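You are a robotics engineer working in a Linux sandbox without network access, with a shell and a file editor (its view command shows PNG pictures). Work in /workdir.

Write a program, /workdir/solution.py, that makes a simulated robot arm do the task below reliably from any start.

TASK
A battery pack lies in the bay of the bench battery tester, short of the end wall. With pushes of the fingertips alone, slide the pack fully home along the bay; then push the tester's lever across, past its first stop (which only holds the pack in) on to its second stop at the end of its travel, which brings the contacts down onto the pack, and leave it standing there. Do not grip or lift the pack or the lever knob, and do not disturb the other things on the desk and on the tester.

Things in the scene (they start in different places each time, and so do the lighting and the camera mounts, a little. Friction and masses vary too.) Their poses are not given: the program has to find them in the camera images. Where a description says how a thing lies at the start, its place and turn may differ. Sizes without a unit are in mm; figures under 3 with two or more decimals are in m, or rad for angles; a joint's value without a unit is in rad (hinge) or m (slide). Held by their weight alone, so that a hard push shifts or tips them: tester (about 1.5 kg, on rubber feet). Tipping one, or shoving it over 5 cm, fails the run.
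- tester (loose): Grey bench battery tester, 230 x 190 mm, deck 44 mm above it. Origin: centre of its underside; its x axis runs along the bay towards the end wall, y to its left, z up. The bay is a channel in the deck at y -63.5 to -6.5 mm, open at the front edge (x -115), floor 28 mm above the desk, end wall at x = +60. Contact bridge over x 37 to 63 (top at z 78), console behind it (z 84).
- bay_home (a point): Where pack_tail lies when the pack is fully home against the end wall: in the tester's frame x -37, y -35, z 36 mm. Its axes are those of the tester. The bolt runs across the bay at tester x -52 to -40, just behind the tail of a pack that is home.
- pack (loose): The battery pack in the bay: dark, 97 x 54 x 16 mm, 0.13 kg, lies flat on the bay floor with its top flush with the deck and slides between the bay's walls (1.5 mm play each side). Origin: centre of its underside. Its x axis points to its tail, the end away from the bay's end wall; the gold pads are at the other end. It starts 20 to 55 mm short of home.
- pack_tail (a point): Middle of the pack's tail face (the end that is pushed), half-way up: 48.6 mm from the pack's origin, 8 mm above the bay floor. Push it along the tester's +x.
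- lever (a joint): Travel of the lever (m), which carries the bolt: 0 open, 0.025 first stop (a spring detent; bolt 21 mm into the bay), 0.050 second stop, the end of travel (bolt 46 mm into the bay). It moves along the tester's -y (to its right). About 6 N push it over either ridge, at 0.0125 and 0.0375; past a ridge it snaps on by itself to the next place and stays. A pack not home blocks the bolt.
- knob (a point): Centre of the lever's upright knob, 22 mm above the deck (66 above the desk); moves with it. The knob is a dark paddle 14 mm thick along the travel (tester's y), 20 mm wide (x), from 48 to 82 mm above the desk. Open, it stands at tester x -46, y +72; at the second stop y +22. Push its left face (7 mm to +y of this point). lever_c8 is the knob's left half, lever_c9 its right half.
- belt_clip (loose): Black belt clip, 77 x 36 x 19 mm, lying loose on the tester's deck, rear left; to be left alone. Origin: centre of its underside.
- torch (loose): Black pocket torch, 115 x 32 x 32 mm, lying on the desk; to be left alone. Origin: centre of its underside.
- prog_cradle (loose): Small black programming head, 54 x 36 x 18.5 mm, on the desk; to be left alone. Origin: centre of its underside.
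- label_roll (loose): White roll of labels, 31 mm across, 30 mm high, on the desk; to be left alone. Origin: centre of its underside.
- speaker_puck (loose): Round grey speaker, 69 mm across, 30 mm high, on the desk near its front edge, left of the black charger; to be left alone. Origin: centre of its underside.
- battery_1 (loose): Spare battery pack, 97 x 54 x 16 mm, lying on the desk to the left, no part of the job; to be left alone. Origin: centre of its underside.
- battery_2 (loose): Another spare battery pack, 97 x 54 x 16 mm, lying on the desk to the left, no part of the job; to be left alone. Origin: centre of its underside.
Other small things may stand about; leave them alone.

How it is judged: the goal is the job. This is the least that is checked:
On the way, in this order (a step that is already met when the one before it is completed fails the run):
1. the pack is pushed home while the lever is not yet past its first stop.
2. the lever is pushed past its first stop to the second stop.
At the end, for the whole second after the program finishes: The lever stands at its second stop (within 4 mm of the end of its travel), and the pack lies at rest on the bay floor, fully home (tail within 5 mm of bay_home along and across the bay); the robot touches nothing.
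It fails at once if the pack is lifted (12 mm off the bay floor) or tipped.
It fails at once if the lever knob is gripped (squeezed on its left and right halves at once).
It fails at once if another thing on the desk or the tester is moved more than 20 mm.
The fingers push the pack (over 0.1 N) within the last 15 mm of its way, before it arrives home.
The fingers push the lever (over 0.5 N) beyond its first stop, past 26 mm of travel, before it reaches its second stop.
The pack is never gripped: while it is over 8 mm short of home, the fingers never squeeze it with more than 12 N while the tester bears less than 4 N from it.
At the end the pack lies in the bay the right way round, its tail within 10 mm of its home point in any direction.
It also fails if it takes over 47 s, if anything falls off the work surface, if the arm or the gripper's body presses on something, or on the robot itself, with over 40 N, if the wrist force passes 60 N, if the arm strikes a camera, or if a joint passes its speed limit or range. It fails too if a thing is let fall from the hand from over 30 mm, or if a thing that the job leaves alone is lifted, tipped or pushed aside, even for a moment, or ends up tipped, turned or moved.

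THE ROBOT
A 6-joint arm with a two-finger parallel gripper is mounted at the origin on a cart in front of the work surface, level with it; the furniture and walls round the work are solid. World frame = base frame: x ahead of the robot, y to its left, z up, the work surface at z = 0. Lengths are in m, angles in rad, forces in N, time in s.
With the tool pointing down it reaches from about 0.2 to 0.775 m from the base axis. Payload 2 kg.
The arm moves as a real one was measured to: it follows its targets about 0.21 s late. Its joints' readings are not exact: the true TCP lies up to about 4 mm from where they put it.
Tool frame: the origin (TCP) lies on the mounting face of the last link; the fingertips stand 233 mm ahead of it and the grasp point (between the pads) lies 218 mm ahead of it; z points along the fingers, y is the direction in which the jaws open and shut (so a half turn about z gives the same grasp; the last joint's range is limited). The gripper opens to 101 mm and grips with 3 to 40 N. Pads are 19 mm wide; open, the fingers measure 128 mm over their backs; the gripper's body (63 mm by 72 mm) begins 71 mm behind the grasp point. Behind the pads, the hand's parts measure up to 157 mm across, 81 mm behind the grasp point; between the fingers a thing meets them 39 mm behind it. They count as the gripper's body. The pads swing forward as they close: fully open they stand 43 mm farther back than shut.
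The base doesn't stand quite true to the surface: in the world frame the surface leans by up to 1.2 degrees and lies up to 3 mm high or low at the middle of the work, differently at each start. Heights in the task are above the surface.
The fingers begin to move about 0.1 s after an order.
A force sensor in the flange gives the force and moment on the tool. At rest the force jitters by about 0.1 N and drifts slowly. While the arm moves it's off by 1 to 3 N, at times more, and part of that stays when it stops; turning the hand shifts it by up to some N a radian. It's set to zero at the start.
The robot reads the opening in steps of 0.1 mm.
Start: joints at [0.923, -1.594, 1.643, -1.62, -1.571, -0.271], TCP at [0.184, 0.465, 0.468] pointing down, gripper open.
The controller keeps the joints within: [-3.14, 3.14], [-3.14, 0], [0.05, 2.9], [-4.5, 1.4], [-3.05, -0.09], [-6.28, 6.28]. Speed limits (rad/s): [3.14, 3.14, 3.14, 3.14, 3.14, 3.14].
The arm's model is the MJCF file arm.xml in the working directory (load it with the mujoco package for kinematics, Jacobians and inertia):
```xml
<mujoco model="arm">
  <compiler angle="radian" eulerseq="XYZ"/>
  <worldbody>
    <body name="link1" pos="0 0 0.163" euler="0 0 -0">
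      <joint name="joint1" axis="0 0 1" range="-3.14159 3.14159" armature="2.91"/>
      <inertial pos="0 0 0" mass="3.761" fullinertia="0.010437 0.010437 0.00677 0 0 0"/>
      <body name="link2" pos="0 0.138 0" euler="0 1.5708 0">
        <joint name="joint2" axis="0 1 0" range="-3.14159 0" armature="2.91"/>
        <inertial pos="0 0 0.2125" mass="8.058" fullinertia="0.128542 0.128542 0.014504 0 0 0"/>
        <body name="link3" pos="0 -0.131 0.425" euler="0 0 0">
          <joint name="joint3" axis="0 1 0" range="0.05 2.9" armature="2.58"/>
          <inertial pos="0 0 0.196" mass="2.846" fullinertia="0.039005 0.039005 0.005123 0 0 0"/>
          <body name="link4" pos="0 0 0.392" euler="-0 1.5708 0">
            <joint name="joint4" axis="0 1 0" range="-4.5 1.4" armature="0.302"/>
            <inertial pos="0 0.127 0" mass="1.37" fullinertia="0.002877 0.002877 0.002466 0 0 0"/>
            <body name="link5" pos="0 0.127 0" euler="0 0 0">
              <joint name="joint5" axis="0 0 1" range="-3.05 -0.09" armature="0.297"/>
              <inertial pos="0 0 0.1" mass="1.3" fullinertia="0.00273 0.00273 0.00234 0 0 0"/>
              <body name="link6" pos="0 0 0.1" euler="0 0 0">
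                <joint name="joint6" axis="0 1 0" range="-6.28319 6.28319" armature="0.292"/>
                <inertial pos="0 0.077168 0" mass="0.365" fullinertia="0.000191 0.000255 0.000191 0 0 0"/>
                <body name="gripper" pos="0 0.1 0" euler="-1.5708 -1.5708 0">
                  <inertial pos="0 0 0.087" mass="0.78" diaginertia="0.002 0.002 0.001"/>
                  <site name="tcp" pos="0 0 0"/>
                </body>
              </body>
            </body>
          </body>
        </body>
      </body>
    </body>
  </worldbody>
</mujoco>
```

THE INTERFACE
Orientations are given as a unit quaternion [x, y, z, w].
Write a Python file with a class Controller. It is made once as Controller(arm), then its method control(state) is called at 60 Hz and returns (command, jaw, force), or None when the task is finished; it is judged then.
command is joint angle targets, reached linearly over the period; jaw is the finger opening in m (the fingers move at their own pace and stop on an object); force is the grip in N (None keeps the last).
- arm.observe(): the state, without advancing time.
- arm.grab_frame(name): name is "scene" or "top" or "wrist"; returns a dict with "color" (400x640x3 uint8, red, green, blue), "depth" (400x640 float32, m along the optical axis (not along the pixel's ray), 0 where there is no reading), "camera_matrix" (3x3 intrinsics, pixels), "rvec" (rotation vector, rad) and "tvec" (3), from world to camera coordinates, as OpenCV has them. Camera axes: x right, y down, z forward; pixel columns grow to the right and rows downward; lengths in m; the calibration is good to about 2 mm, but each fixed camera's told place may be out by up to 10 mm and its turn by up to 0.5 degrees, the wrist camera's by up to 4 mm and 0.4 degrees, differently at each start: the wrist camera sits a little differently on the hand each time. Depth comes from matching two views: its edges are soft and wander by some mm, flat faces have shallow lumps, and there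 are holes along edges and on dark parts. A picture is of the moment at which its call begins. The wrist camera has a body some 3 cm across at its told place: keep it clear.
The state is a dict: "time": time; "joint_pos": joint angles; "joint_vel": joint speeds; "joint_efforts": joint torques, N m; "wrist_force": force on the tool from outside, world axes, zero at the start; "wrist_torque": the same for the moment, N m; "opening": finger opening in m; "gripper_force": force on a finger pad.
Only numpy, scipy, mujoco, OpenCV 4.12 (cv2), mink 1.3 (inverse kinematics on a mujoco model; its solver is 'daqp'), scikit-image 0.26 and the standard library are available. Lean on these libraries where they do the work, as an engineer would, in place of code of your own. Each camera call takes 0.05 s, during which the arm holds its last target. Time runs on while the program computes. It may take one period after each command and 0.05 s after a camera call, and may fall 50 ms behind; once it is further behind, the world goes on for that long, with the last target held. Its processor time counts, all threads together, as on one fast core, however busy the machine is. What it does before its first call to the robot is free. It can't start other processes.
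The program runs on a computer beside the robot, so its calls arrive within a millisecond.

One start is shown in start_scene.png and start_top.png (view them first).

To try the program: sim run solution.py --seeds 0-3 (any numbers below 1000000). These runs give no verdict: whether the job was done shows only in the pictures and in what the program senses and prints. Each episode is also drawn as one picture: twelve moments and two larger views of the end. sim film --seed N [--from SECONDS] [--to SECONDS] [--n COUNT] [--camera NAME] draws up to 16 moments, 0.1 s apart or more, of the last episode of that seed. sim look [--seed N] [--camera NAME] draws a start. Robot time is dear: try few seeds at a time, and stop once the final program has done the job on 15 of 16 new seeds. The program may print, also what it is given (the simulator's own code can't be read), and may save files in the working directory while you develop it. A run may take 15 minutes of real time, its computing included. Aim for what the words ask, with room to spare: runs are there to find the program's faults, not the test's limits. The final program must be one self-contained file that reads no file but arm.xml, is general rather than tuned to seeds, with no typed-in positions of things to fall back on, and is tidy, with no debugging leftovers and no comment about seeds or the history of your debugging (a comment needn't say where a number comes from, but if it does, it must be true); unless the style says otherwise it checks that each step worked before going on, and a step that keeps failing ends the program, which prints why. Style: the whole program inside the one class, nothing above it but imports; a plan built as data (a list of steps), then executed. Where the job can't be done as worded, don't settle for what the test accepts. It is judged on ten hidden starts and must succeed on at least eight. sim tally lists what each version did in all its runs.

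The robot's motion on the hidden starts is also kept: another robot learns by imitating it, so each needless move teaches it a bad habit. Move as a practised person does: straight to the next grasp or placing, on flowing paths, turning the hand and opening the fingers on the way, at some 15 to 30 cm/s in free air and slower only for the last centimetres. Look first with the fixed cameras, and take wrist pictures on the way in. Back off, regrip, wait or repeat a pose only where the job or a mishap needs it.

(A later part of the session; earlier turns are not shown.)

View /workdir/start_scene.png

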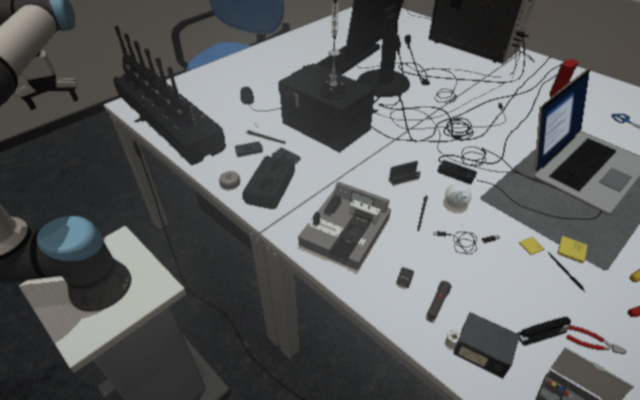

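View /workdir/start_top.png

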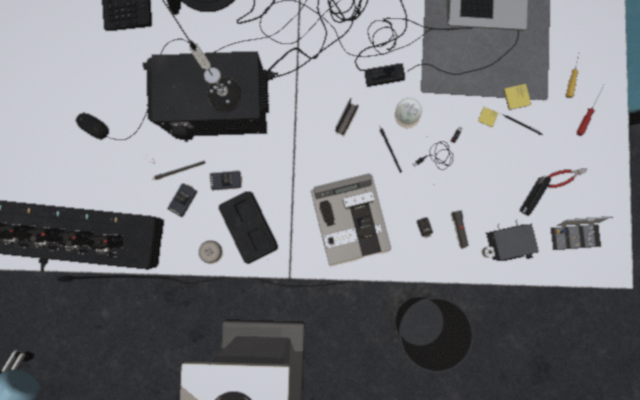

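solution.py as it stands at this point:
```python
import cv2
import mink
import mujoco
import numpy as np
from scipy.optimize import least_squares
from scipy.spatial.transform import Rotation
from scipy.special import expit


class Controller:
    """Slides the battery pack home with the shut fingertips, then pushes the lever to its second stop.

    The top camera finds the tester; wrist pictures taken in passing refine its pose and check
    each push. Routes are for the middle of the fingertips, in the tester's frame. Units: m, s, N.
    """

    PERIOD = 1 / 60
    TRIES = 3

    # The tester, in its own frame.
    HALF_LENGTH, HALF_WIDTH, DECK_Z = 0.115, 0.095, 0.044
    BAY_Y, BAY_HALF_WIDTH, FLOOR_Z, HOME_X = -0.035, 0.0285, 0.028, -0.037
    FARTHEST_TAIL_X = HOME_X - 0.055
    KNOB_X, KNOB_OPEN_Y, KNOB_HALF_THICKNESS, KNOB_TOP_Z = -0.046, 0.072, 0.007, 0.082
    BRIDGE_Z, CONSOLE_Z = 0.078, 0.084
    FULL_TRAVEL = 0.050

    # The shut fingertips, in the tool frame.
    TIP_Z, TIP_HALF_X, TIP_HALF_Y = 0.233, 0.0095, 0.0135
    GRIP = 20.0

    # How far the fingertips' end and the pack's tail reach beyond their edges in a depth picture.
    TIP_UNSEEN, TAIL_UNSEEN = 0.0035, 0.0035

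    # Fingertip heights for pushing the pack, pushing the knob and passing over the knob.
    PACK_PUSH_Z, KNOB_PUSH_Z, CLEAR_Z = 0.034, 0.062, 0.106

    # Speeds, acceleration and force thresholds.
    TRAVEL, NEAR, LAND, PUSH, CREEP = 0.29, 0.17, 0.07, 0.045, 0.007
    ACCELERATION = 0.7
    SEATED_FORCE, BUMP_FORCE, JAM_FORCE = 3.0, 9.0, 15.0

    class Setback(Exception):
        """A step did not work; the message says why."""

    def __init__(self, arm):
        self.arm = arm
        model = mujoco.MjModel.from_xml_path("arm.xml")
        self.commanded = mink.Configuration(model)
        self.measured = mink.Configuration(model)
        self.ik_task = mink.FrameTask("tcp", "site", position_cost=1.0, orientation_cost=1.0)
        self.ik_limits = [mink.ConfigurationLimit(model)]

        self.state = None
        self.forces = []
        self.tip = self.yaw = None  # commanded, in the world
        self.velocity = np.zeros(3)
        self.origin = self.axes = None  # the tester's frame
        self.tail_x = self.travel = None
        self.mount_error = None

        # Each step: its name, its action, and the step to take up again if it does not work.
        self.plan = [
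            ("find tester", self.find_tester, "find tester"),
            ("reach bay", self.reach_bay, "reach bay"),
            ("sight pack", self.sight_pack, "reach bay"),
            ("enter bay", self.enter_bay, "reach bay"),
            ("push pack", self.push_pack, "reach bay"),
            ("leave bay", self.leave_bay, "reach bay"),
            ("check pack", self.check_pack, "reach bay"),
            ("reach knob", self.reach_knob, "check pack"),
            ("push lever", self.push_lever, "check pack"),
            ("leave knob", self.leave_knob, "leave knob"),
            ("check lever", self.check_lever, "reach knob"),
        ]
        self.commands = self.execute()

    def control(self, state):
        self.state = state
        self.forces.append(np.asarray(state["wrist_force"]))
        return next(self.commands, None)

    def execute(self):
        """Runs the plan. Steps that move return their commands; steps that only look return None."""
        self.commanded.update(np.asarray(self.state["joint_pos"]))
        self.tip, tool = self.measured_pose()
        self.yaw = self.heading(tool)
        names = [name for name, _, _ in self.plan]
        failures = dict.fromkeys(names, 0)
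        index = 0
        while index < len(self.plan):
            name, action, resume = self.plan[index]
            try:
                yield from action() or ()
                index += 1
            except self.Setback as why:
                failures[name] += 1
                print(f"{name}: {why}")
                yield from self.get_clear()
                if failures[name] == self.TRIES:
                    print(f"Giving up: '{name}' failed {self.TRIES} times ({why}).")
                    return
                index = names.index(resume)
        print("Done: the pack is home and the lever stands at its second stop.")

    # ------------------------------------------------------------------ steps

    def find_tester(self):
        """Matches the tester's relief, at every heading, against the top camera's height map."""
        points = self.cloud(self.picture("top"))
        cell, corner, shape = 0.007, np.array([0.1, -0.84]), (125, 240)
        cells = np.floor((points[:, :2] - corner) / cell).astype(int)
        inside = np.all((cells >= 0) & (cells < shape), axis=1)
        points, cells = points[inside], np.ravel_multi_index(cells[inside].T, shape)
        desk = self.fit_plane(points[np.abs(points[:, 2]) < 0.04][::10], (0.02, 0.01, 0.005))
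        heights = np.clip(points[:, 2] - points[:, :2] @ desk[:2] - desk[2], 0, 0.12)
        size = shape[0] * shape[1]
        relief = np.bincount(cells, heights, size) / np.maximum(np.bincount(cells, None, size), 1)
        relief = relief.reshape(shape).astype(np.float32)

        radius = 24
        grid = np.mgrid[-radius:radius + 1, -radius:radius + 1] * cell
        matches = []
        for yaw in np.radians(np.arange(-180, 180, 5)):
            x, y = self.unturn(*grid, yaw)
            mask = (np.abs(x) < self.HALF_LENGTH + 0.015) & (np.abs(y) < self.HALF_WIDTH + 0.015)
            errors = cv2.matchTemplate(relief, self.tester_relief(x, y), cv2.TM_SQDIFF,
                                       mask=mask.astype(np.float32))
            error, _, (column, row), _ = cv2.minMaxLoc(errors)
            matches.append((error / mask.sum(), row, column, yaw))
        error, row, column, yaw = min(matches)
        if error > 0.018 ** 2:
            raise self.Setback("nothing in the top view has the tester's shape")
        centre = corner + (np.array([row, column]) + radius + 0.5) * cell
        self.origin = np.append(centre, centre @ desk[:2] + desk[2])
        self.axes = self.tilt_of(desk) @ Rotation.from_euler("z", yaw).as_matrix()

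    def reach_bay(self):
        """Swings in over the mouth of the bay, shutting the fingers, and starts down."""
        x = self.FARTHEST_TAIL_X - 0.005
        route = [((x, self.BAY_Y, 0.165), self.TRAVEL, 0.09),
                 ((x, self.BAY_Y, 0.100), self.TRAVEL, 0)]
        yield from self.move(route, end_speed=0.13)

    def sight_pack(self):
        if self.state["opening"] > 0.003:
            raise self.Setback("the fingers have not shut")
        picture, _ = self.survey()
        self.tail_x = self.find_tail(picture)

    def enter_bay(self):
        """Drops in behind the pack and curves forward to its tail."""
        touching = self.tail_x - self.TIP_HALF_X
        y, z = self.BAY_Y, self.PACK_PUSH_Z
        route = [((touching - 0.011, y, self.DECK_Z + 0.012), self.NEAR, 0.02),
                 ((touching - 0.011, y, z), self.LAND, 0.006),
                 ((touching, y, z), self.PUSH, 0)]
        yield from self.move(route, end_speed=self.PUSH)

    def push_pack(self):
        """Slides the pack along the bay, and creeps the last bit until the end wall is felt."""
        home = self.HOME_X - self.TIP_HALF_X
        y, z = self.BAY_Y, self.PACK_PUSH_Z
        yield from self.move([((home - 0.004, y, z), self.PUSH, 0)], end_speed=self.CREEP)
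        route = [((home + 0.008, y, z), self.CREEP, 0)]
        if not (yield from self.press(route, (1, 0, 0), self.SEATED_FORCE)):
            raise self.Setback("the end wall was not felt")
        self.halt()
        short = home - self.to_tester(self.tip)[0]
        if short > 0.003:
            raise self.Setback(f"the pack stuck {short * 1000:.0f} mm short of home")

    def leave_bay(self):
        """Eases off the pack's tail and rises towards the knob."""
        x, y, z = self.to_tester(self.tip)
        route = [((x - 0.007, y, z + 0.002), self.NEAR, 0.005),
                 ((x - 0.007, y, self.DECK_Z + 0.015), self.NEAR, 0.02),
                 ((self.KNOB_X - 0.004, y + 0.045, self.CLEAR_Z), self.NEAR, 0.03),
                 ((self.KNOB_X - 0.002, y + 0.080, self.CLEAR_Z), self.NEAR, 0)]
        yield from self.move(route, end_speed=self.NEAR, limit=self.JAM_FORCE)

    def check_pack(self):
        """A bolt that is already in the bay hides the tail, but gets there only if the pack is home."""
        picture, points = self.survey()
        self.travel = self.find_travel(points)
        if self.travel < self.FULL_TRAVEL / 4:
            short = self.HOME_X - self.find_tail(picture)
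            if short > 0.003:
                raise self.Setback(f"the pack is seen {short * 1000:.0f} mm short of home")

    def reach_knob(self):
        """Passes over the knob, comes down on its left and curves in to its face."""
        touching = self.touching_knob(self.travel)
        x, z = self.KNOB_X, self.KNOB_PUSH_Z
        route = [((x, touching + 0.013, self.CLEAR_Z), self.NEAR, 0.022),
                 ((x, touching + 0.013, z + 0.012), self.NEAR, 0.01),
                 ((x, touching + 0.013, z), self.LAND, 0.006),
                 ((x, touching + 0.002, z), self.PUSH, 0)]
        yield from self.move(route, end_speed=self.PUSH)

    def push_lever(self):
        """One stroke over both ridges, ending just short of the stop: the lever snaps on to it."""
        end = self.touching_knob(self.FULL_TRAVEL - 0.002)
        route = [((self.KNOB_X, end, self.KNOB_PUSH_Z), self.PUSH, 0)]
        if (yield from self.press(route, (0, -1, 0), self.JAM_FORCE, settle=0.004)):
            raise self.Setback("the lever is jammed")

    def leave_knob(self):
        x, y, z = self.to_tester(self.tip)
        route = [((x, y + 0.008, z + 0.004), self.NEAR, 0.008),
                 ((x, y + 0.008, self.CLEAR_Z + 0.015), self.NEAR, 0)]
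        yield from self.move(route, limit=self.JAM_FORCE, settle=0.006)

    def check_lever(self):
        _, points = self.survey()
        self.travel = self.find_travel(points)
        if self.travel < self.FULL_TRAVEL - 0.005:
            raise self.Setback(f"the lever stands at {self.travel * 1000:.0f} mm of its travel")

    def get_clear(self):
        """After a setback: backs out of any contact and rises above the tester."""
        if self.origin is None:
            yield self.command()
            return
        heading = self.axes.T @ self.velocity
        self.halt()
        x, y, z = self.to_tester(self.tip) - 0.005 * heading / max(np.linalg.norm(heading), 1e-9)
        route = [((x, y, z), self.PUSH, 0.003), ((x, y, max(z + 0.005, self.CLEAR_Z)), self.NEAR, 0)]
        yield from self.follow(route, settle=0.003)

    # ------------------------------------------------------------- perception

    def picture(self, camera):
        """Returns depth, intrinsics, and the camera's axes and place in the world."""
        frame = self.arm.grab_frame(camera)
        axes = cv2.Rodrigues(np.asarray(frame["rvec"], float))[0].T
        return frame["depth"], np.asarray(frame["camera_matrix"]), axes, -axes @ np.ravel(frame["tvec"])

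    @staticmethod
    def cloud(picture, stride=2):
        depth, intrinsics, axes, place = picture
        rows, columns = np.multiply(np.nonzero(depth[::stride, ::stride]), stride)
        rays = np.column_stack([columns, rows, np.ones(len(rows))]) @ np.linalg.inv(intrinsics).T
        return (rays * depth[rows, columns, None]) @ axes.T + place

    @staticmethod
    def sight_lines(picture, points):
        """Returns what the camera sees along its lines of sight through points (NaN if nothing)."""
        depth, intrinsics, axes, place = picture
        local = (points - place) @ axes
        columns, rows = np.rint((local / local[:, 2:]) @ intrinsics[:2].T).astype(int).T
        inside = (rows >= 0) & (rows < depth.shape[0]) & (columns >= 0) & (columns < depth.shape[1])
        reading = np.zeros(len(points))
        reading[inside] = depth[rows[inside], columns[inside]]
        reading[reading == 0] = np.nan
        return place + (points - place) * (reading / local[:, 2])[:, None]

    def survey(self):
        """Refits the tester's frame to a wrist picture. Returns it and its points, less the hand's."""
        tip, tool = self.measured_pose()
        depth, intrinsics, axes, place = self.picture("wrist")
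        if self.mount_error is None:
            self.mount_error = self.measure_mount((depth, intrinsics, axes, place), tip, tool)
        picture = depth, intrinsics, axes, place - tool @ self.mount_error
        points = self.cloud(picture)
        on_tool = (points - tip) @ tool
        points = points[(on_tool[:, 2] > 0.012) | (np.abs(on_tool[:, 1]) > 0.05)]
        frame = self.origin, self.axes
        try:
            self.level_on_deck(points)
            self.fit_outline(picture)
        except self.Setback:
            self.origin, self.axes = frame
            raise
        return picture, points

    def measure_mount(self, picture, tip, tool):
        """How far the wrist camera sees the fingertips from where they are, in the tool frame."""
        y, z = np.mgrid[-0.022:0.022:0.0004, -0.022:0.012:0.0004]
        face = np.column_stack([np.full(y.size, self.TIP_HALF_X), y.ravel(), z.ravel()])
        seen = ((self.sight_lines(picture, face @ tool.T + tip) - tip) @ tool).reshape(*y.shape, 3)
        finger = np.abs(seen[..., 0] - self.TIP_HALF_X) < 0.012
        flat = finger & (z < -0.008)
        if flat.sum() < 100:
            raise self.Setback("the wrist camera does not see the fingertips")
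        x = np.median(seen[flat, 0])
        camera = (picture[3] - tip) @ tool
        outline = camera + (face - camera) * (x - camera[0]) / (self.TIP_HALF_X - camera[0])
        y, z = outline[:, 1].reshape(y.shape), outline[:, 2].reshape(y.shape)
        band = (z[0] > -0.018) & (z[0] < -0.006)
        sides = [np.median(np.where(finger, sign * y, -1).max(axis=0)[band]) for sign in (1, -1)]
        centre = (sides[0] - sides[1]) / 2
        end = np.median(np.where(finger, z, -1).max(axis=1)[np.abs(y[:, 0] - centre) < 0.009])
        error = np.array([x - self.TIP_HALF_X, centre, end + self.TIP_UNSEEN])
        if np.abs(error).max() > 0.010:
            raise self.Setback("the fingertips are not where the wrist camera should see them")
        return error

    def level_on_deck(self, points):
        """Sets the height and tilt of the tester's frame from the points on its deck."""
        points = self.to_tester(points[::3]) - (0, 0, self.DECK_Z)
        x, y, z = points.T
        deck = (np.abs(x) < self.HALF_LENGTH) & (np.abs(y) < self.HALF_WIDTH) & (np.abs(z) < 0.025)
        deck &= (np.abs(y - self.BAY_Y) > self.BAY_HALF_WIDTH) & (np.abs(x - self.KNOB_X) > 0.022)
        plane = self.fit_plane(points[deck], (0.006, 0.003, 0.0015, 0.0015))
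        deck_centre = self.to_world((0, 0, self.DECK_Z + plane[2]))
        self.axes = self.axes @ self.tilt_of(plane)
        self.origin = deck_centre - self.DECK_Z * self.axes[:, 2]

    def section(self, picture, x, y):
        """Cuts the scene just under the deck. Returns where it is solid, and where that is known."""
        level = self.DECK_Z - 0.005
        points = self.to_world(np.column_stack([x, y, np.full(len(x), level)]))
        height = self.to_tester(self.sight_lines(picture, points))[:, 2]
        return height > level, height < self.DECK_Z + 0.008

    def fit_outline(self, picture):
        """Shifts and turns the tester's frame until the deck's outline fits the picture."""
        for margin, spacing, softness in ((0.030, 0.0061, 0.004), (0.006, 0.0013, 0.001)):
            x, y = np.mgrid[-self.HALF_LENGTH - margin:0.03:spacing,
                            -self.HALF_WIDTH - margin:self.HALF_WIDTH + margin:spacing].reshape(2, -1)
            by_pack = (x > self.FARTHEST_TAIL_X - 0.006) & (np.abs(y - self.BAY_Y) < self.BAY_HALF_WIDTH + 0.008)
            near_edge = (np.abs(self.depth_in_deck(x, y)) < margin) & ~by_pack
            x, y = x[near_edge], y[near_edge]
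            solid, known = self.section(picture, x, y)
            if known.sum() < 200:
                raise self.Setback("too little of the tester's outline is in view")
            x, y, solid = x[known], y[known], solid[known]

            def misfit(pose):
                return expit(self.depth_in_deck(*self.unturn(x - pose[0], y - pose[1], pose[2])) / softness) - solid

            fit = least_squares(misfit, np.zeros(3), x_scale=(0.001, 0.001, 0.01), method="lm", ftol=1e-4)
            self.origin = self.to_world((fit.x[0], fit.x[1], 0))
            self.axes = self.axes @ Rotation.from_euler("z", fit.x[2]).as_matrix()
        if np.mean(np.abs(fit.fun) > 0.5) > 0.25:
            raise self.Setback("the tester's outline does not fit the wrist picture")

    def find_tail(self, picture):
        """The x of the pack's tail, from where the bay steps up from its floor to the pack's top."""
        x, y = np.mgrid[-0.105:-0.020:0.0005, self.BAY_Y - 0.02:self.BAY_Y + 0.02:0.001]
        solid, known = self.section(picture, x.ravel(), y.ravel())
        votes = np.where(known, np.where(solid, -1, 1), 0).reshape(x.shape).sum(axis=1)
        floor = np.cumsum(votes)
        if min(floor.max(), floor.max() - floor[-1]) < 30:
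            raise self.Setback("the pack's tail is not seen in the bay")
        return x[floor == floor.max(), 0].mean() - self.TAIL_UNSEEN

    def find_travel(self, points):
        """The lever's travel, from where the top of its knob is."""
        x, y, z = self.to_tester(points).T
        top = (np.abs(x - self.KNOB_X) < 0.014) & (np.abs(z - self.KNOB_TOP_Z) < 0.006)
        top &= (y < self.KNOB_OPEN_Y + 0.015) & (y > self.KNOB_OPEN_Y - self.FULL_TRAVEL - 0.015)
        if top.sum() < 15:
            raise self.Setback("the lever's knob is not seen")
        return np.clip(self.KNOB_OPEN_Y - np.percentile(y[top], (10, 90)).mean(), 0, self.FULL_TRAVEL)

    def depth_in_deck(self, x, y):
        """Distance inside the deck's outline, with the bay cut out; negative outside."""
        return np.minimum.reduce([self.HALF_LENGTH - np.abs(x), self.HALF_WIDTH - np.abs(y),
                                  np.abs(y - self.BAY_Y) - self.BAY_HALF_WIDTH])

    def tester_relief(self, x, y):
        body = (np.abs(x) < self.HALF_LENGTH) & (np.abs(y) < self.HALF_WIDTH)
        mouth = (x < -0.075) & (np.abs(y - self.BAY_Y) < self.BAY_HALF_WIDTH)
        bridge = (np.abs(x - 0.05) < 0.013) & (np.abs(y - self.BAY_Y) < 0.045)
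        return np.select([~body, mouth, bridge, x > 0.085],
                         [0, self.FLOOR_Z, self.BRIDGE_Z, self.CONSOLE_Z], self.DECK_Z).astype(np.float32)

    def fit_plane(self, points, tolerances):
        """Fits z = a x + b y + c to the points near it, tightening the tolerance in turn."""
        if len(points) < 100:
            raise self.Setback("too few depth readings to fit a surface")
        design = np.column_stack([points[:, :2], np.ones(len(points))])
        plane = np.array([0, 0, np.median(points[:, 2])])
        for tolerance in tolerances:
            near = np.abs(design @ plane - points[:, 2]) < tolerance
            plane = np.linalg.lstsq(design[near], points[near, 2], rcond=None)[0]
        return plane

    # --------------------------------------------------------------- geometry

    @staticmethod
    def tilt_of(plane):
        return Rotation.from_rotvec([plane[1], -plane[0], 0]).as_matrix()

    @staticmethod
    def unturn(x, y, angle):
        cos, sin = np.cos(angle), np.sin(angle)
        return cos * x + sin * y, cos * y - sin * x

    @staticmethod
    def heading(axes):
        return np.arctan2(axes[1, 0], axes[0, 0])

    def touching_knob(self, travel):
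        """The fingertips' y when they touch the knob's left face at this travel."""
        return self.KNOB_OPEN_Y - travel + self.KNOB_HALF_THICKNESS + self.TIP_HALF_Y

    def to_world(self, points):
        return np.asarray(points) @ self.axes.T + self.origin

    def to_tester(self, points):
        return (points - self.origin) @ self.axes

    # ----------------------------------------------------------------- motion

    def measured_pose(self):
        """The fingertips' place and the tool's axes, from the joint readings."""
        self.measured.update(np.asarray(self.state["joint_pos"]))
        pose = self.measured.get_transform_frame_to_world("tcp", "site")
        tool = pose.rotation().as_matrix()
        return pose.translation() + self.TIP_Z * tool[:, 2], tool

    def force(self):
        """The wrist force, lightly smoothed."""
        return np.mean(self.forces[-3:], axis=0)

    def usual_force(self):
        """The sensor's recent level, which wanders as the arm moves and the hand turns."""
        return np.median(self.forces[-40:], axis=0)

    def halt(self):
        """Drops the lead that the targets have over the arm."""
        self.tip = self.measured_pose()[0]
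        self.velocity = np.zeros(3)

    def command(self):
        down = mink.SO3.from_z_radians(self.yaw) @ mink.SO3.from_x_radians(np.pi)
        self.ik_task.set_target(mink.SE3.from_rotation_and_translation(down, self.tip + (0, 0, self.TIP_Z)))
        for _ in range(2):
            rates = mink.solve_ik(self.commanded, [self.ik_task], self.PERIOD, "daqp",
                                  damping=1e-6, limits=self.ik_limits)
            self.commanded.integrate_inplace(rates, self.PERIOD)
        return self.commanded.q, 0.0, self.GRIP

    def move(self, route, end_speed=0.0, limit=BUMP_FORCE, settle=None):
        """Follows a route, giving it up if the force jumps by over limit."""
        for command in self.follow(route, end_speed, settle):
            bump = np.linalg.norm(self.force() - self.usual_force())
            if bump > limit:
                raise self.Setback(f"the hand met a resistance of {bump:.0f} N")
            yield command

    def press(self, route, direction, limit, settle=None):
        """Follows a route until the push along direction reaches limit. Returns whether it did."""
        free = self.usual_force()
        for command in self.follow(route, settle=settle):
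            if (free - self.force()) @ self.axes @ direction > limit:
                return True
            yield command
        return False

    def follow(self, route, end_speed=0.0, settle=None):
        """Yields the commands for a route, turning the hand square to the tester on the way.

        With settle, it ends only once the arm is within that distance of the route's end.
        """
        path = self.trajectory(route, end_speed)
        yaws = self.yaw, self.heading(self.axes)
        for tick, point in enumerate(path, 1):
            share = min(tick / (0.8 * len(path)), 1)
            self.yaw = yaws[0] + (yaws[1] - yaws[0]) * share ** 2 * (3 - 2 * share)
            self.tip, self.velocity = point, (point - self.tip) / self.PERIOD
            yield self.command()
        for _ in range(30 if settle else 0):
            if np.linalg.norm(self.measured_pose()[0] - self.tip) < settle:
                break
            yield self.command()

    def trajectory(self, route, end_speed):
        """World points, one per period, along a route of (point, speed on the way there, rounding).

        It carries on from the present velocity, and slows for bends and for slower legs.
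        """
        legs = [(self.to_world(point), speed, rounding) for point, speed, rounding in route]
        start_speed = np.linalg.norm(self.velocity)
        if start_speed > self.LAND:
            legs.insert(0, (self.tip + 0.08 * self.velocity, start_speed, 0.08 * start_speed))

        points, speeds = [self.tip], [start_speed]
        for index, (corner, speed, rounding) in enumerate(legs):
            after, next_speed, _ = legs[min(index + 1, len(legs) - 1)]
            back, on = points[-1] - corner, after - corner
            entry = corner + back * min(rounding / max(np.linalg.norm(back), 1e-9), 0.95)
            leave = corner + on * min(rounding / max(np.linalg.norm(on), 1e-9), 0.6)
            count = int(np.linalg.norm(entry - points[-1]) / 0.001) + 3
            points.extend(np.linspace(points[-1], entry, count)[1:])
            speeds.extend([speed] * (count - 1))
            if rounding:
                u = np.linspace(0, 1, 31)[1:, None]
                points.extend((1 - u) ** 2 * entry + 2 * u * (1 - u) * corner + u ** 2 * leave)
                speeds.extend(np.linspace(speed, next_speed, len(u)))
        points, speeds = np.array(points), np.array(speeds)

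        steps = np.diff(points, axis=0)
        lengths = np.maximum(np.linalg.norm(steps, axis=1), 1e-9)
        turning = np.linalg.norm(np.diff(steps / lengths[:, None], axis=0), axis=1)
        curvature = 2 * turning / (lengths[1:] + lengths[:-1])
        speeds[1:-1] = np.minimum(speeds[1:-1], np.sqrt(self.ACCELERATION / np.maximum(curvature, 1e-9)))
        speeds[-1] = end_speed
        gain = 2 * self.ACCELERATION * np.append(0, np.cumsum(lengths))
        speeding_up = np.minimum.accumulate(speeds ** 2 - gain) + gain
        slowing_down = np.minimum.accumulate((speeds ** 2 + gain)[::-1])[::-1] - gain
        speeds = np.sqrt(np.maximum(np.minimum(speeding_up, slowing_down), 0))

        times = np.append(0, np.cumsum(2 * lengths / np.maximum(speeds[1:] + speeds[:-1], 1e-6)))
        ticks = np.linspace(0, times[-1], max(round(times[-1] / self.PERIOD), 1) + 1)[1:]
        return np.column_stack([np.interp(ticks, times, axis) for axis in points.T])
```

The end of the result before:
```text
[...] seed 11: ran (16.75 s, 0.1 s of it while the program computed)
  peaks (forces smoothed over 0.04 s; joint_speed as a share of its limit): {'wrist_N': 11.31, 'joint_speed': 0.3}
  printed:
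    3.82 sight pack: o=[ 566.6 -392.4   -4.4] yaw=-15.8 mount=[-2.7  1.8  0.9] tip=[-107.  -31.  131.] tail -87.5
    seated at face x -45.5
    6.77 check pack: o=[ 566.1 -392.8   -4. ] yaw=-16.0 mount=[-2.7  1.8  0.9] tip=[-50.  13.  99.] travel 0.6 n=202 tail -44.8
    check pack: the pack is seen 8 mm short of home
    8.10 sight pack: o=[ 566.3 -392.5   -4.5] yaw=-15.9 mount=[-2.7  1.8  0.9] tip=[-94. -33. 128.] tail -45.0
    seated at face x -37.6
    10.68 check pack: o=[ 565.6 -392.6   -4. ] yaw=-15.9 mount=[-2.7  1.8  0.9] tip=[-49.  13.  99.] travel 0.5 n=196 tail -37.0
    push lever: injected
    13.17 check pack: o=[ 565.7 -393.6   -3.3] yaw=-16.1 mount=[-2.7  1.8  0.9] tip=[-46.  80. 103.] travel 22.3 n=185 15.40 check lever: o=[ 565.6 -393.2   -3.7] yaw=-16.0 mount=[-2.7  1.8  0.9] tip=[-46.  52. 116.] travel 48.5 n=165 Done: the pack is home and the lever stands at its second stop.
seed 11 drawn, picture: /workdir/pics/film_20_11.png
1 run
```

```bash
cd /workdir; sed -i 's/error > 0.018 \*\* 2/error > 0.020 ** 2/' solution.py; sed -n 1,300p solution.py; sim run solution.py --seeds 100-107
```

```text
import cv2
import mink
import mujoco
import numpy as np
from scipy.optimize import least_squares
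from scipy.spatial.transform import Rotation
from scipy.special import expit


class Controller:
    """Slides the battery pack home with the shut fingertips, then pushes the lever to its second stop.

    The top camera finds the tester; wrist pictures taken in passing refine its pose and check
    each push. Routes are for the middle of the fingertips, in the tester's frame. Units: m, s, N.
    """

    PERIOD = 1 / 60
    TRIES = 3

    # The tester, in its own frame.
    HALF_LENGTH, HALF_WIDTH, DECK_Z = 0.115, 0.095, 0.044
    BAY_Y, BAY_HALF_WIDTH, FLOOR_Z, HOME_X = -0.035, 0.0285, 0.028, -0.037
    FARTHEST_TAIL_X = HOME_X - 0.055
    KNOB_X, KNOB_OPEN_Y, KNOB_HALF_THICKNESS, KNOB_TOP_Z = -0.046, 0.072, 0.007, 0.082
    BRIDGE_Z, CONSOLE_Z = 0.078, 0.084
    FULL_TRAVEL = 0.050

    # The shut fingertips, in the tool frame.
    TIP_Z, TIP_HALF_X, TIP_HALF_Y = 0.233, 0.0095, 0.0135
    GRIP = 20.0

    # How far the fingertips' end and the pack's tail reach beyond their edges in a depth picture.
    TIP_UNSEEN, TAIL_UNSEEN = 0.0035, 0.0035

    # Fingertip heights for pushing the pack, pushing the knob and passing over the knob.
    PACK_PUSH_Z, KNOB_PUSH_Z, CLEAR_Z = 0.034, 0.062, 0.106

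    # Speeds, acceleration and force thresholds.
    TRAVEL, NEAR, LAND, PUSH, CREEP = 0.29, 0.17, 0.07, 0.045, 0.007
    ACCELERATION = 0.7
    SEATED_FORCE, BUMP_FORCE, JAM_FORCE = 3.0, 9.0, 15.0

    class Setback(Exception):
        """A step did not work; the message says why."""

    def __init__(self, arm):
        self.arm = arm
        model = mujoco.MjModel.from_xml_path("arm.xml")
        self.commanded = mink.Configuration(model)
        self.measured = mink.Configuration(model)
        self.ik_task = mink.FrameTask("tcp", "site", position_cost=1.0, orientation_cost=1.0)
        self.ik_limits = [mink.ConfigurationLimit(model)]

        self.state = None
        self.forces = []
        self.tip = self.yaw = None  # commanded, in the world
        self.velocity = np.zeros(3)
        self.origin = self.axes = None  # the tester's frame
        self.tail_x = self.travel = None
        self.mount_error = None

        # Each step: its name, its action, and the step to take up again if it does not work.
        self.plan = [
            ("find tester", self.find_tester, "find tester"),
            ("reach bay", self.reach_bay, "reach bay"),
            ("sight pack", self.sight_pack, "reach bay"),
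            ("enter bay", self.enter_bay, "reach bay"),
            ("push pack", self.push_pack, "reach bay"),
            ("leave bay", self.leave_bay, "reach bay"),
            ("check pack", self.check_pack, "reach bay"),
            ("reach knob", self.reach_knob, "check pack"),
            ("push lever", self.push_lever, "check pack"),
            ("leave knob", self.leave_knob, "leave knob"),
            ("check lever", self.check_lever, "reach knob"),
        ]
        self.commands = self.execute()

    def control(self, state):
        self.state = state
        self.forces.append(np.asarray(state["wrist_force"]))
        return next(self.commands, None)

    def execute(self):
        """Runs the plan. Steps that move return their commands; steps that only look return None."""
        self.commanded.update(np.asarray(self.state["joint_pos"]))
        self.tip, tool = self.measured_pose()
        self.yaw = self.heading(tool)
        names = [name for name, _, _ in self.plan]
        failures = dict.fromkeys(names, 0)
        index = 0
        while index < len(self.plan):
            name, action, resume = self.plan[index]
            try:
                yield from action() or ()
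                index += 1
            except self.Setback as why:
                failures[name] += 1
                print(f"{name}: {why}")
                yield from self.get_clear()
                if failures[name] == self.TRIES:
                    print(f"Giving up: '{name}' failed {self.TRIES} times ({why}).")
                    return
                index = names.index(resume)
        print("Done: the pack is home and the lever stands at its second stop.")

    # ------------------------------------------------------------------ steps

    def find_tester(self):
        """Matches the tester's relief, at every heading, against the top camera's height map."""
        points = self.cloud(self.picture("top"))
        cell, corner, shape = 0.007, np.array([0.1, -0.84]), (125, 240)
        cells = np.floor((points[:, :2] - corner) / cell).astype(int)
        inside = np.all((cells >= 0) & (cells < shape), axis=1)
        points, cells = points[inside], np.ravel_multi_index(cells[inside].T, shape)
        desk = self.fit_plane(points[np.abs(points[:, 2]) < 0.04][::10], (0.02, 0.01, 0.005))
        heights = np.clip(points[:, 2] - points[:, :2] @ desk[:2] - desk[2], 0, 0.12)
        size = shape[0] * shape[1]
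        relief = np.bincount(cells, heights, size) / np.maximum(np.bincount(cells, None, size), 1)
        relief = relief.reshape(shape).astype(np.float32)

        radius = 24
        grid = np.mgrid[-radius:radius + 1, -radius:radius + 1] * cell
        matches = []
        for yaw in np.radians(np.arange(-180, 180, 5)):
            x, y = self.unturn(*grid, yaw)
            mask = (np.abs(x) < self.HALF_LENGTH + 0.015) & (np.abs(y) < self.HALF_WIDTH + 0.015)
            errors = cv2.matchTemplate(relief, self.tester_relief(x, y), cv2.TM_SQDIFF,
                                       mask=mask.astype(np.float32))
            error, _, (column, row), _ = cv2.minMaxLoc(errors)
            matches.append((error / mask.sum(), row, column, yaw))
        error, row, column, yaw = min(matches)
        if error > 0.020 ** 2:
            raise self.Setback("nothing in the top view has the tester's shape")
        centre = corner + (np.array([row, column]) + radius + 0.5) * cell
        self.origin = np.append(centre, centre @ desk[:2] + desk[2])
        self.axes = self.tilt_of(desk) @ Rotation.from_euler("z", yaw).as_matrix()

    def reach_bay(self):
        """Swings in over the mouth of the bay, shutting the fingers, and starts down."""
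        x = self.FARTHEST_TAIL_X - 0.005
        route = [((x, self.BAY_Y, 0.165), self.TRAVEL, 0.09),
                 ((x, self.BAY_Y, 0.100), self.TRAVEL, 0)]
        yield from self.move(route, end_speed=0.13)

    def sight_pack(self):
        if self.state["opening"] > 0.003:
            raise self.Setback("the fingers have not shut")
        picture, _ = self.survey()
        self.tail_x = self.find_tail(picture)

    def enter_bay(self):
        """Drops in behind the pack and curves forward to its tail."""
        touching = self.tail_x - self.TIP_HALF_X
        y, z = self.BAY_Y, self.PACK_PUSH_Z
        route = [((touching - 0.011, y, self.DECK_Z + 0.012), self.NEAR, 0.02),
                 ((touching - 0.011, y, z), self.LAND, 0.006),
                 ((touching, y, z), self.PUSH, 0)]
        yield from self.move(route, end_speed=self.PUSH)

    def push_pack(self):
        """Slides the pack along the bay, and creeps the last bit until the end wall is felt."""
        home = self.HOME_X - self.TIP_HALF_X
        y, z = self.BAY_Y, self.PACK_PUSH_Z
        yield from self.move([((home - 0.004, y, z), self.PUSH, 0)], end_speed=self.CREEP)
        route = [((home + 0.008, y, z), self.CREEP, 0)]
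        if not (yield from self.press(route, (1, 0, 0), self.SEATED_FORCE)):
            raise self.Setback("the end wall was not felt")
        self.halt()
        short = home - self.to_tester(self.tip)[0]
        if short > 0.003:
            raise self.Setback(f"the pack stuck {short * 1000:.0f} mm short of home")

    def leave_bay(self):
        """Eases off the pack's tail and rises towards the knob."""
        x, y, z = self.to_tester(self.tip)
        route = [((x - 0.007, y, z + 0.002), self.NEAR, 0.005),
                 ((x - 0.007, y, self.DECK_Z + 0.015), self.NEAR, 0.02),
                 ((self.KNOB_X - 0.004, y + 0.045, self.CLEAR_Z), self.NEAR, 0.03),
                 ((self.KNOB_X - 0.002, y + 0.080, self.CLEAR_Z), self.NEAR, 0)]
        yield from self.move(route, end_speed=self.NEAR, limit=self.JAM_FORCE)

    def check_pack(self):
        """A bolt that is already in the bay hides the tail, but gets there only if the pack is home."""
        picture, points = self.survey()
        self.travel = self.find_travel(points)
        if self.travel < self.FULL_TRAVEL / 4:
            short = self.HOME_X - self.find_tail(picture)
            if short > 0.003:
                raise self.Setback(f"the pack is seen {short * 1000:.0f} mm short of home")

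    def reach_knob(self):
        """Passes over the knob, comes down on its left and curves in to its face."""
        touching = self.touching_knob(self.travel)
        x, z = self.KNOB_X, self.KNOB_PUSH_Z
        route = [((x, touching + 0.013, self.CLEAR_Z), self.NEAR, 0.022),
                 ((x, touching + 0.013, z + 0.012), self.NEAR, 0.01),
                 ((x, touching + 0.013, z), self.LAND, 0.006),
                 ((x, touching + 0.002, z), self.PUSH, 0)]
        yield from self.move(route, end_speed=self.PUSH)

    def push_lever(self):
        """One stroke over both ridges, ending just short of the stop: the lever snaps on to it."""
        end = self.touching_knob(self.FULL_TRAVEL - 0.002)
        route = [((self.KNOB_X, end, self.KNOB_PUSH_Z), self.PUSH, 0)]
        if (yield from self.press(route, (0, -1, 0), self.JAM_FORCE, settle=0.004)):
            raise self.Setback("the lever is jammed")

    def leave_knob(self):
        x, y, z = self.to_tester(self.tip)
        route = [((x, y + 0.008, z + 0.004), self.NEAR, 0.008),
                 ((x, y + 0.008, self.CLEAR_Z + 0.015), self.NEAR, 0)]
        yield from self.move(route, limit=self.JAM_FORCE, settle=0.006)

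    def check_lever(self):
        _, points = self.survey()
        self.travel = self.find_travel(points)
        if self.travel < self.FULL_TRAVEL - 0.005:
            raise self.Setback(f"the lever stands at {self.travel * 1000:.0f} mm of its travel")

    def get_clear(self):
        """After a setback: backs out of any contact and rises above the tester."""
        if self.origin is None:
            yield self.command()
            return
        heading = self.axes.T @ self.velocity
        self.halt()
        x, y, z = self.to_tester(self.tip) - 0.005 * heading / max(np.linalg.norm(heading), 1e-9)
        route = [((x, y, z), self.PUSH, 0.003), ((x, y, max(z + 0.005, self.CLEAR_Z)), self.NEAR, 0)]
        yield from self.follow(route, settle=0.003)

    # ------------------------------------------------------------- perception

    def picture(self, camera):
        """Returns depth, intrinsics, and the camera's axes and place in the world."""
        frame = self.arm.grab_frame(camera)
        axes = cv2.Rodrigues(np.asarray(frame["rvec"], float))[0].T
        return frame["depth"], np.asarray(frame["camera_matrix"]), axes, -axes @ np.ravel(frame["tvec"])

    @staticmethod
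    def cloud(picture, stride=2):
        depth, intrinsics, axes, place = picture
        rows, columns = np.multiply(np.nonzero(depth[::stride, ::stride]), stride)
        rays = np.column_stack([columns, rows, np.ones(len(rows))]) @ np.linalg.inv(intrinsics).T
        return (rays * depth[rows, columns, None]) @ axes.T + place

    @staticmethod
    def sight_lines(picture, points):
        """Returns what the camera sees along its lines of sight through points (NaN if nothing)."""
        depth, intrinsics, axes, place = picture
        local = (points - place) @ axes
        columns, rows = np.rint((local / local[:, 2:]) @ intrinsics[:2].T).astype(int).T
        inside = (rows >= 0) & (rows < depth.shape[0]) & (columns >= 0) & (columns < depth.shape[1])
        reading = np.zeros(len(points))
        reading[inside] = depth[rows[inside], columns[inside]]
        reading[reading == 0] = np.nan
        return place + (points - place) * (reading / local[:, 2])[:, None]

    def survey(self):
        """Refits the tester's frame to a wrist picture. Returns it and its points, less the hand's."""
        tip, tool = self.measured_pose()
        depth, intrinsics, axes, place = self.picture("wrist")
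        if self.mount_error is None:
            self.mount_error = self.measure_mount((depth, intrinsics, axes, place), tip, tool)
        picture = depth, intrinsics, axes, place - tool @ self.mount_error
        points = self.cloud(picture)
        on_tool = (points - tip) @ tool
        points = points[(on_tool[:, 2] > 0.012) | (np.abs(on_tool[:, 1]) > 0.05)]
        frame = self.origin, self.axes
        try:
            self.level_on_deck(points)
            self.fit_outline(picture)
        except self.Setback:
            self.origin, self.axes = frame
            raise
        return picture, points

    def measure_mount(self, picture, tip, tool):
        """How far the wrist camera sees the fingertips from where they are, in the tool frame."""
        y, z = np.mgrid[-0.022:0.022:0.0004, -0.022:0.012:0.0004]
        face = np.column_stack([np.full(y.size, self.TIP_HALF_X), y.ravel(), z.ravel()])
        seen = ((self.sight_lines(picture, face @ tool.T + tip) - tip) @ tool).reshape(*y.shape, 3)
        finger = np.abs(seen[..., 0] - self.TIP_HALF_X) < 0.012
        flat = finger & (z < -0.008)
        if flat.sum() < 100:
            raise self.Setback("the wrist camera does not see the fingertips")
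        x = np.median(seen[flat, 0])
        camera = (picture[3] - tip) @ tool
        outline = camera + (face - camera) * (x - camera[0]) / (self.TIP_HALF_X - camera[0])
        y, z = outline[:, 1].reshape(y.shape), outline[:, 2].reshape(y.shape)
        band = (z[0] > -0.018) & (z[0] < -0.006)
        sides = [np.median(np.where(finger, sign * y, -1).max(axis=0)[band]) for sign in (1, -1)]
        centre = (sides[0] - sides[1]) / 2
        end = np.median(np.where(finger, z, -1).max(axis=1)[np.abs(y[:, 0] - centre) < 0.009])
        error = np.array([x - self.TIP_HALF_X, centre, end + self.TIP_UNSEEN])
        if np.abs(error).max() > 0.010:
            raise self.Setback("the fingertips are not where the wrist camera should see them")
        return error

    def level_on_deck(self, points):
        """Sets the height and tilt of the tester's frame from the points on its deck."""
seed 100: ran (11.08 s, 0.13 s of it while the program computed)
  peaks (forces smoothed over 0.04 s; joint_speed as a share of its limit): {'wrist_N': 11.26, 'joint_speed': 0.3}
  printed:
    Done: the pack is home and the lever stands at its second stop.
seed 101: ran (11.37 s, 0.11 s of it while the program computed)
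  peaks (forces smoothed over 0.04 s; joint_speed as a share of its limit): {'wrist_N': 11.25, 'joint_speed': 0.27}
  printed:
    Done: the pack is home and the lever stands at its second stop.
seed 102: ran (11.01 s, 0.12 s of it while the program computed)
  peaks (forces smoothed over 0.04 s; joint_speed as a share of its limit): {'wrist_N': 10.8, 'joint_speed': 0.29}
  printed:
    Done: the pack is home and the lever stands at its second stop.
seed 103: ran (11.05 s, 0.12 s of it while the program computed)
  peaks (forces smoothed over 0.04 s; joint_speed as a share of its limit): {'wrist_N': 11.64, 'joint_speed': 0.27}
  printed:
    Done: the pack is home and the lever stands at its second stop.
seed 104: ran (11.28 s, 0.13 s of it while the program computed)
  peaks (forces smoothed over 0.04 s; joint_speed as a share of its limit): {'wrist_N': 11.84, 'joint_speed': 0.28}
  printed:
    Done: the pack is home and the lever stands at its second stop.
seed 105: ran (11.49 s, 0.12 s of it while the program computed)
  peaks (forces smoothed over 0.04 s; joint_speed as a share of its limit): {'wrist_N': 11.04, 'joint_speed': 0.27}
  printed:
    Done: the pack is home and the lever stands at its second stop.
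seed 106: ran (10.93 s, 0.13 s of it while the program computed)
  peaks (forces smoothed over 0.04 s; joint_speed as a share of its limit): {'wrist_N': 11.22, 'joint_speed': 0.27}
  printed:
    Done: the pack is home and the lever stands at its second stop.
seed 107: ran (11.42 s, 0.12 s of it while the program computed)
  peaks (forces smoothed over 0.04 s; joint_speed as a share of its limit): {'wrist_N': 11.15, 'joint_speed': 0.28}
  printed:
    Done: the pack is home and the lever stands at its second stop.
seed 100 drawn, picture: /workdir/pics/film_28_100.png
seed 101 drawn, picture: /workdir/pics/film_28_101.png
seed 102 drawn, picture: /workdir/pics/film_28_102.png
seed 103 drawn, picture: /workdir/pics/film_28_103.png
seed 104 drawn, picture: /workdir/pics/film_28_104.png
seed 105 drawn, picture: /workdir/pics/film_28_105.png
seed 106 drawn, picture: /workdir/pics/film_28_106.png
seed 107 drawn, picture: /workdir/pics/film_28_107.png
8 run
```

```bash
cd /workdir; sim run solution.py --seeds 108-115 | grep -v drawn; python - <<'E'
import cv2,glob,numpy as np
ims=[cv2.resize(cv2.imread(glob.glob(f'pics/film_*_{s}.png')[0])[675:,:600],(480,366)) for s in range(100,116)]
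cv2.imwrite('a.png',np.vstack([np.hstack(ims[i:i+4]) for i in range(0,16,4)]))
E
sim film --seed 105 --from 4 --to 10 --n 16 --camera wrist; sim tally
```

View /workdir/a.png

```text
seed 108: ran (11.4 s, 0.1 s of it while the program computed)
  peaks (forces smoothed over 0.04 s; joint_speed as a share of its limit): {'wrist_N': 11.66, 'joint_speed': 0.3}
  printed:
    Done: the pack is home and the lever stands at its second stop.
seed 109: ran (10.94 s, 0.11 s of it while the program computed)
  peaks (forces smoothed over 0.04 s; joint_speed as a share of its limit): {'wrist_N': 11.45, 'joint_speed': 0.29}
  printed:
    Done: the pack is home and the lever stands at its second stop.
seed 110: ran (11.39 s, 0.11 s of it while the program computed)
  peaks (forces smoothed over 0.04 s; joint_speed as a share of its limit): {'wrist_N': 10.97, 'joint_speed': 0.29}
  printed:
    Done: the pack is home and the lever stands at its second stop.
seed 111: ran (11.07 s, 0.11 s of it while the program computed)
  peaks (forces smoothed over 0.04 s; joint_speed as a share of its limit): {'wrist_N': 12.2, 'joint_speed': 0.3}
  printed:
    Done: the pack is home and the lever stands at its second stop.
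seed 112: ran (11.51 s, 0.12 s of it while the program computed)
  peaks (forces smoothed over 0.04 s; joint_speed as a share of its limit): {'wrist_N': 10.93, 'joint_speed': 0.26}
  printed:
    Done: the pack is home and the lever stands at its second stop.
seed 113: ran (11.53 s, 0.12 s of it while the program computed)
  peaks (forces smoothed over 0.04 s; joint_speed as a share of its limit): {'wrist_N': 11.45, 'joint_speed': 0.28}
  printed:
    Done: the pack is home and the lever stands at its second stop.
seed 114: ran (11.34 s, 0.11 s of it while the program computed)
  peaks (forces smoothed over 0.04 s; joint_speed as a share of its limit): {'wrist_N': 12.5, 'joint_speed': 0.29}
  printed:
    Done: the pack is home and the lever stands at its second stop.
seed 115: ran (11.54 s, 0.12 s of it while the program computed)
  peaks (forces smoothed over 0.04 s; joint_speed as a share of its limit): {'wrist_N': 11.01, 'joint_speed': 0.29}
  printed:
    Done: the pack is home and the lever stands at its second stop.
8 run
picture: /workdir/pics/part_0_105.png
version 1, probe.py: 6 runs, on seeds 0-5; peak wrist force 0 N, highest fall 0 mm, largest shift of a thing to be left alone 0 mm
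version 2, probe.py: 3 runs, on seeds 0-2; peak wrist force 2 N, highest fall 0 mm, largest shift of a thing to be left alone 0 mm
version 3, dev.py: 4 runs, on seeds 3-6; peak wrist force 13 N, highest fall 0 mm, largest shift of a thing to be left alone 0 mm
version 4, dev.py: 6 runs, on seeds 4,6-10; peak wrist force 12 N, highest fall 0 mm, largest shift of a thing to be left alone 0 mm
version 5, dev.py: 1 runs, on seeds 11; peak wrist force 11 N, highest fall 0 mm, largest shift of a thing to be left alone 0 mm
version 6, solution.py as it stands: 16 runs, on seeds 100-115; peak wrist force 12 N, highest fall 0 mm, largest shift of a thing to be left alone 0 mm
```

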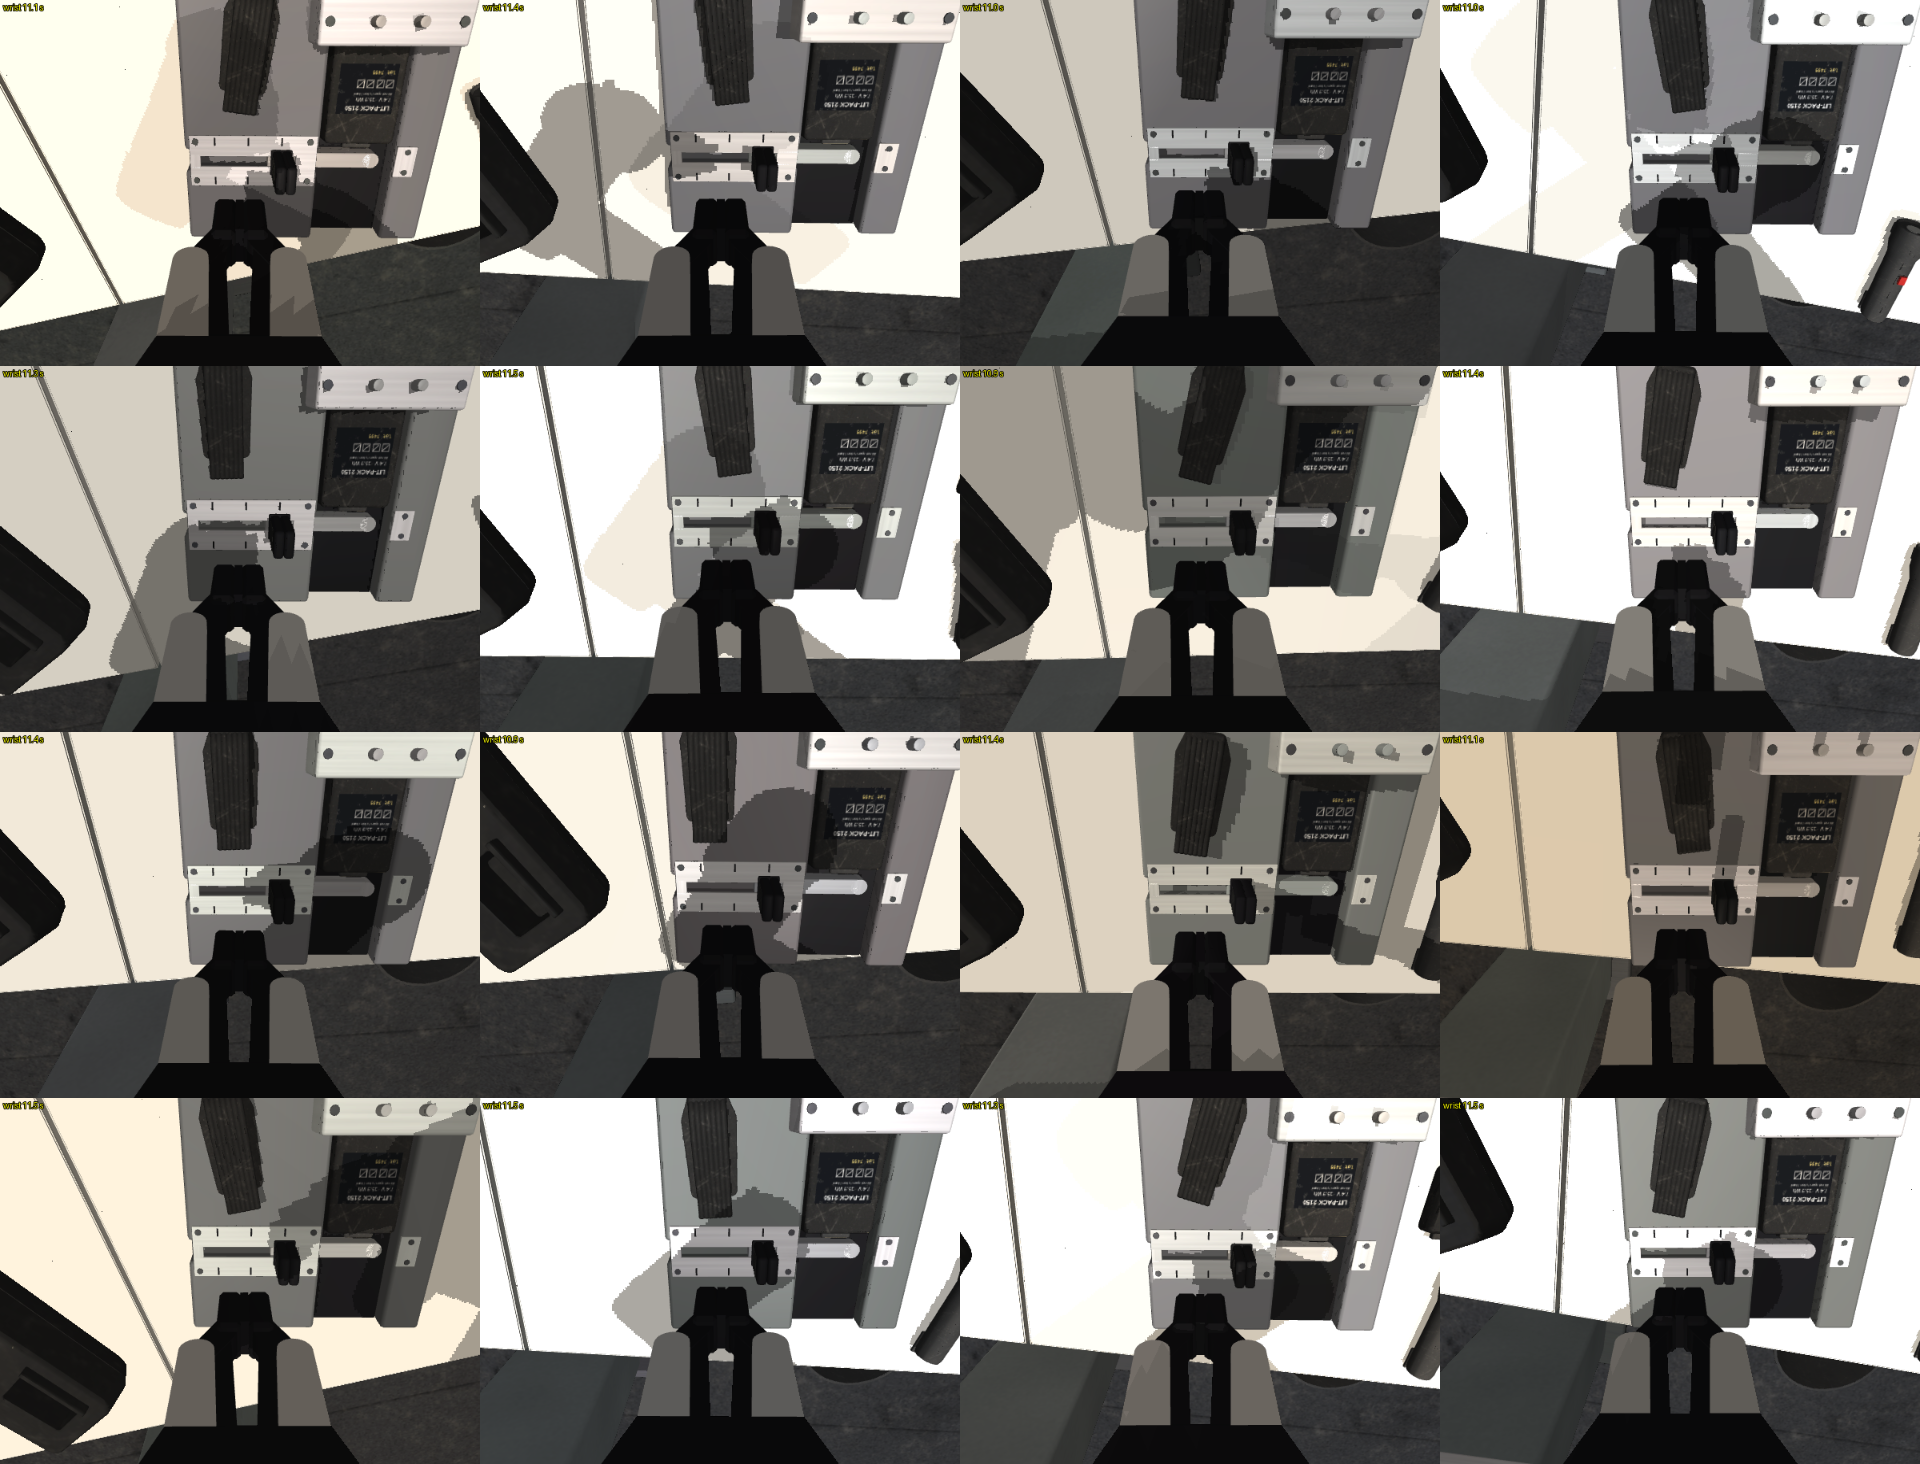

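```bash
cd /workdir; rm -rf data __pycache__ probe.py dev.py devtail.py v.py v2.py v3.py off.py tipc.py plot.py lev.py clr.py a.png b.png w?.png; ls; sim tally | tail -1
```

```text
arm.xml
pics
solution.py
start_scene.png
start_top.png
version 6, solution.py as it stands: 16 runs, on seeds 100-115; peak wrist force 12 N, highest fall 0 mm, largest shift of a thing to be left alone 0 mm
```

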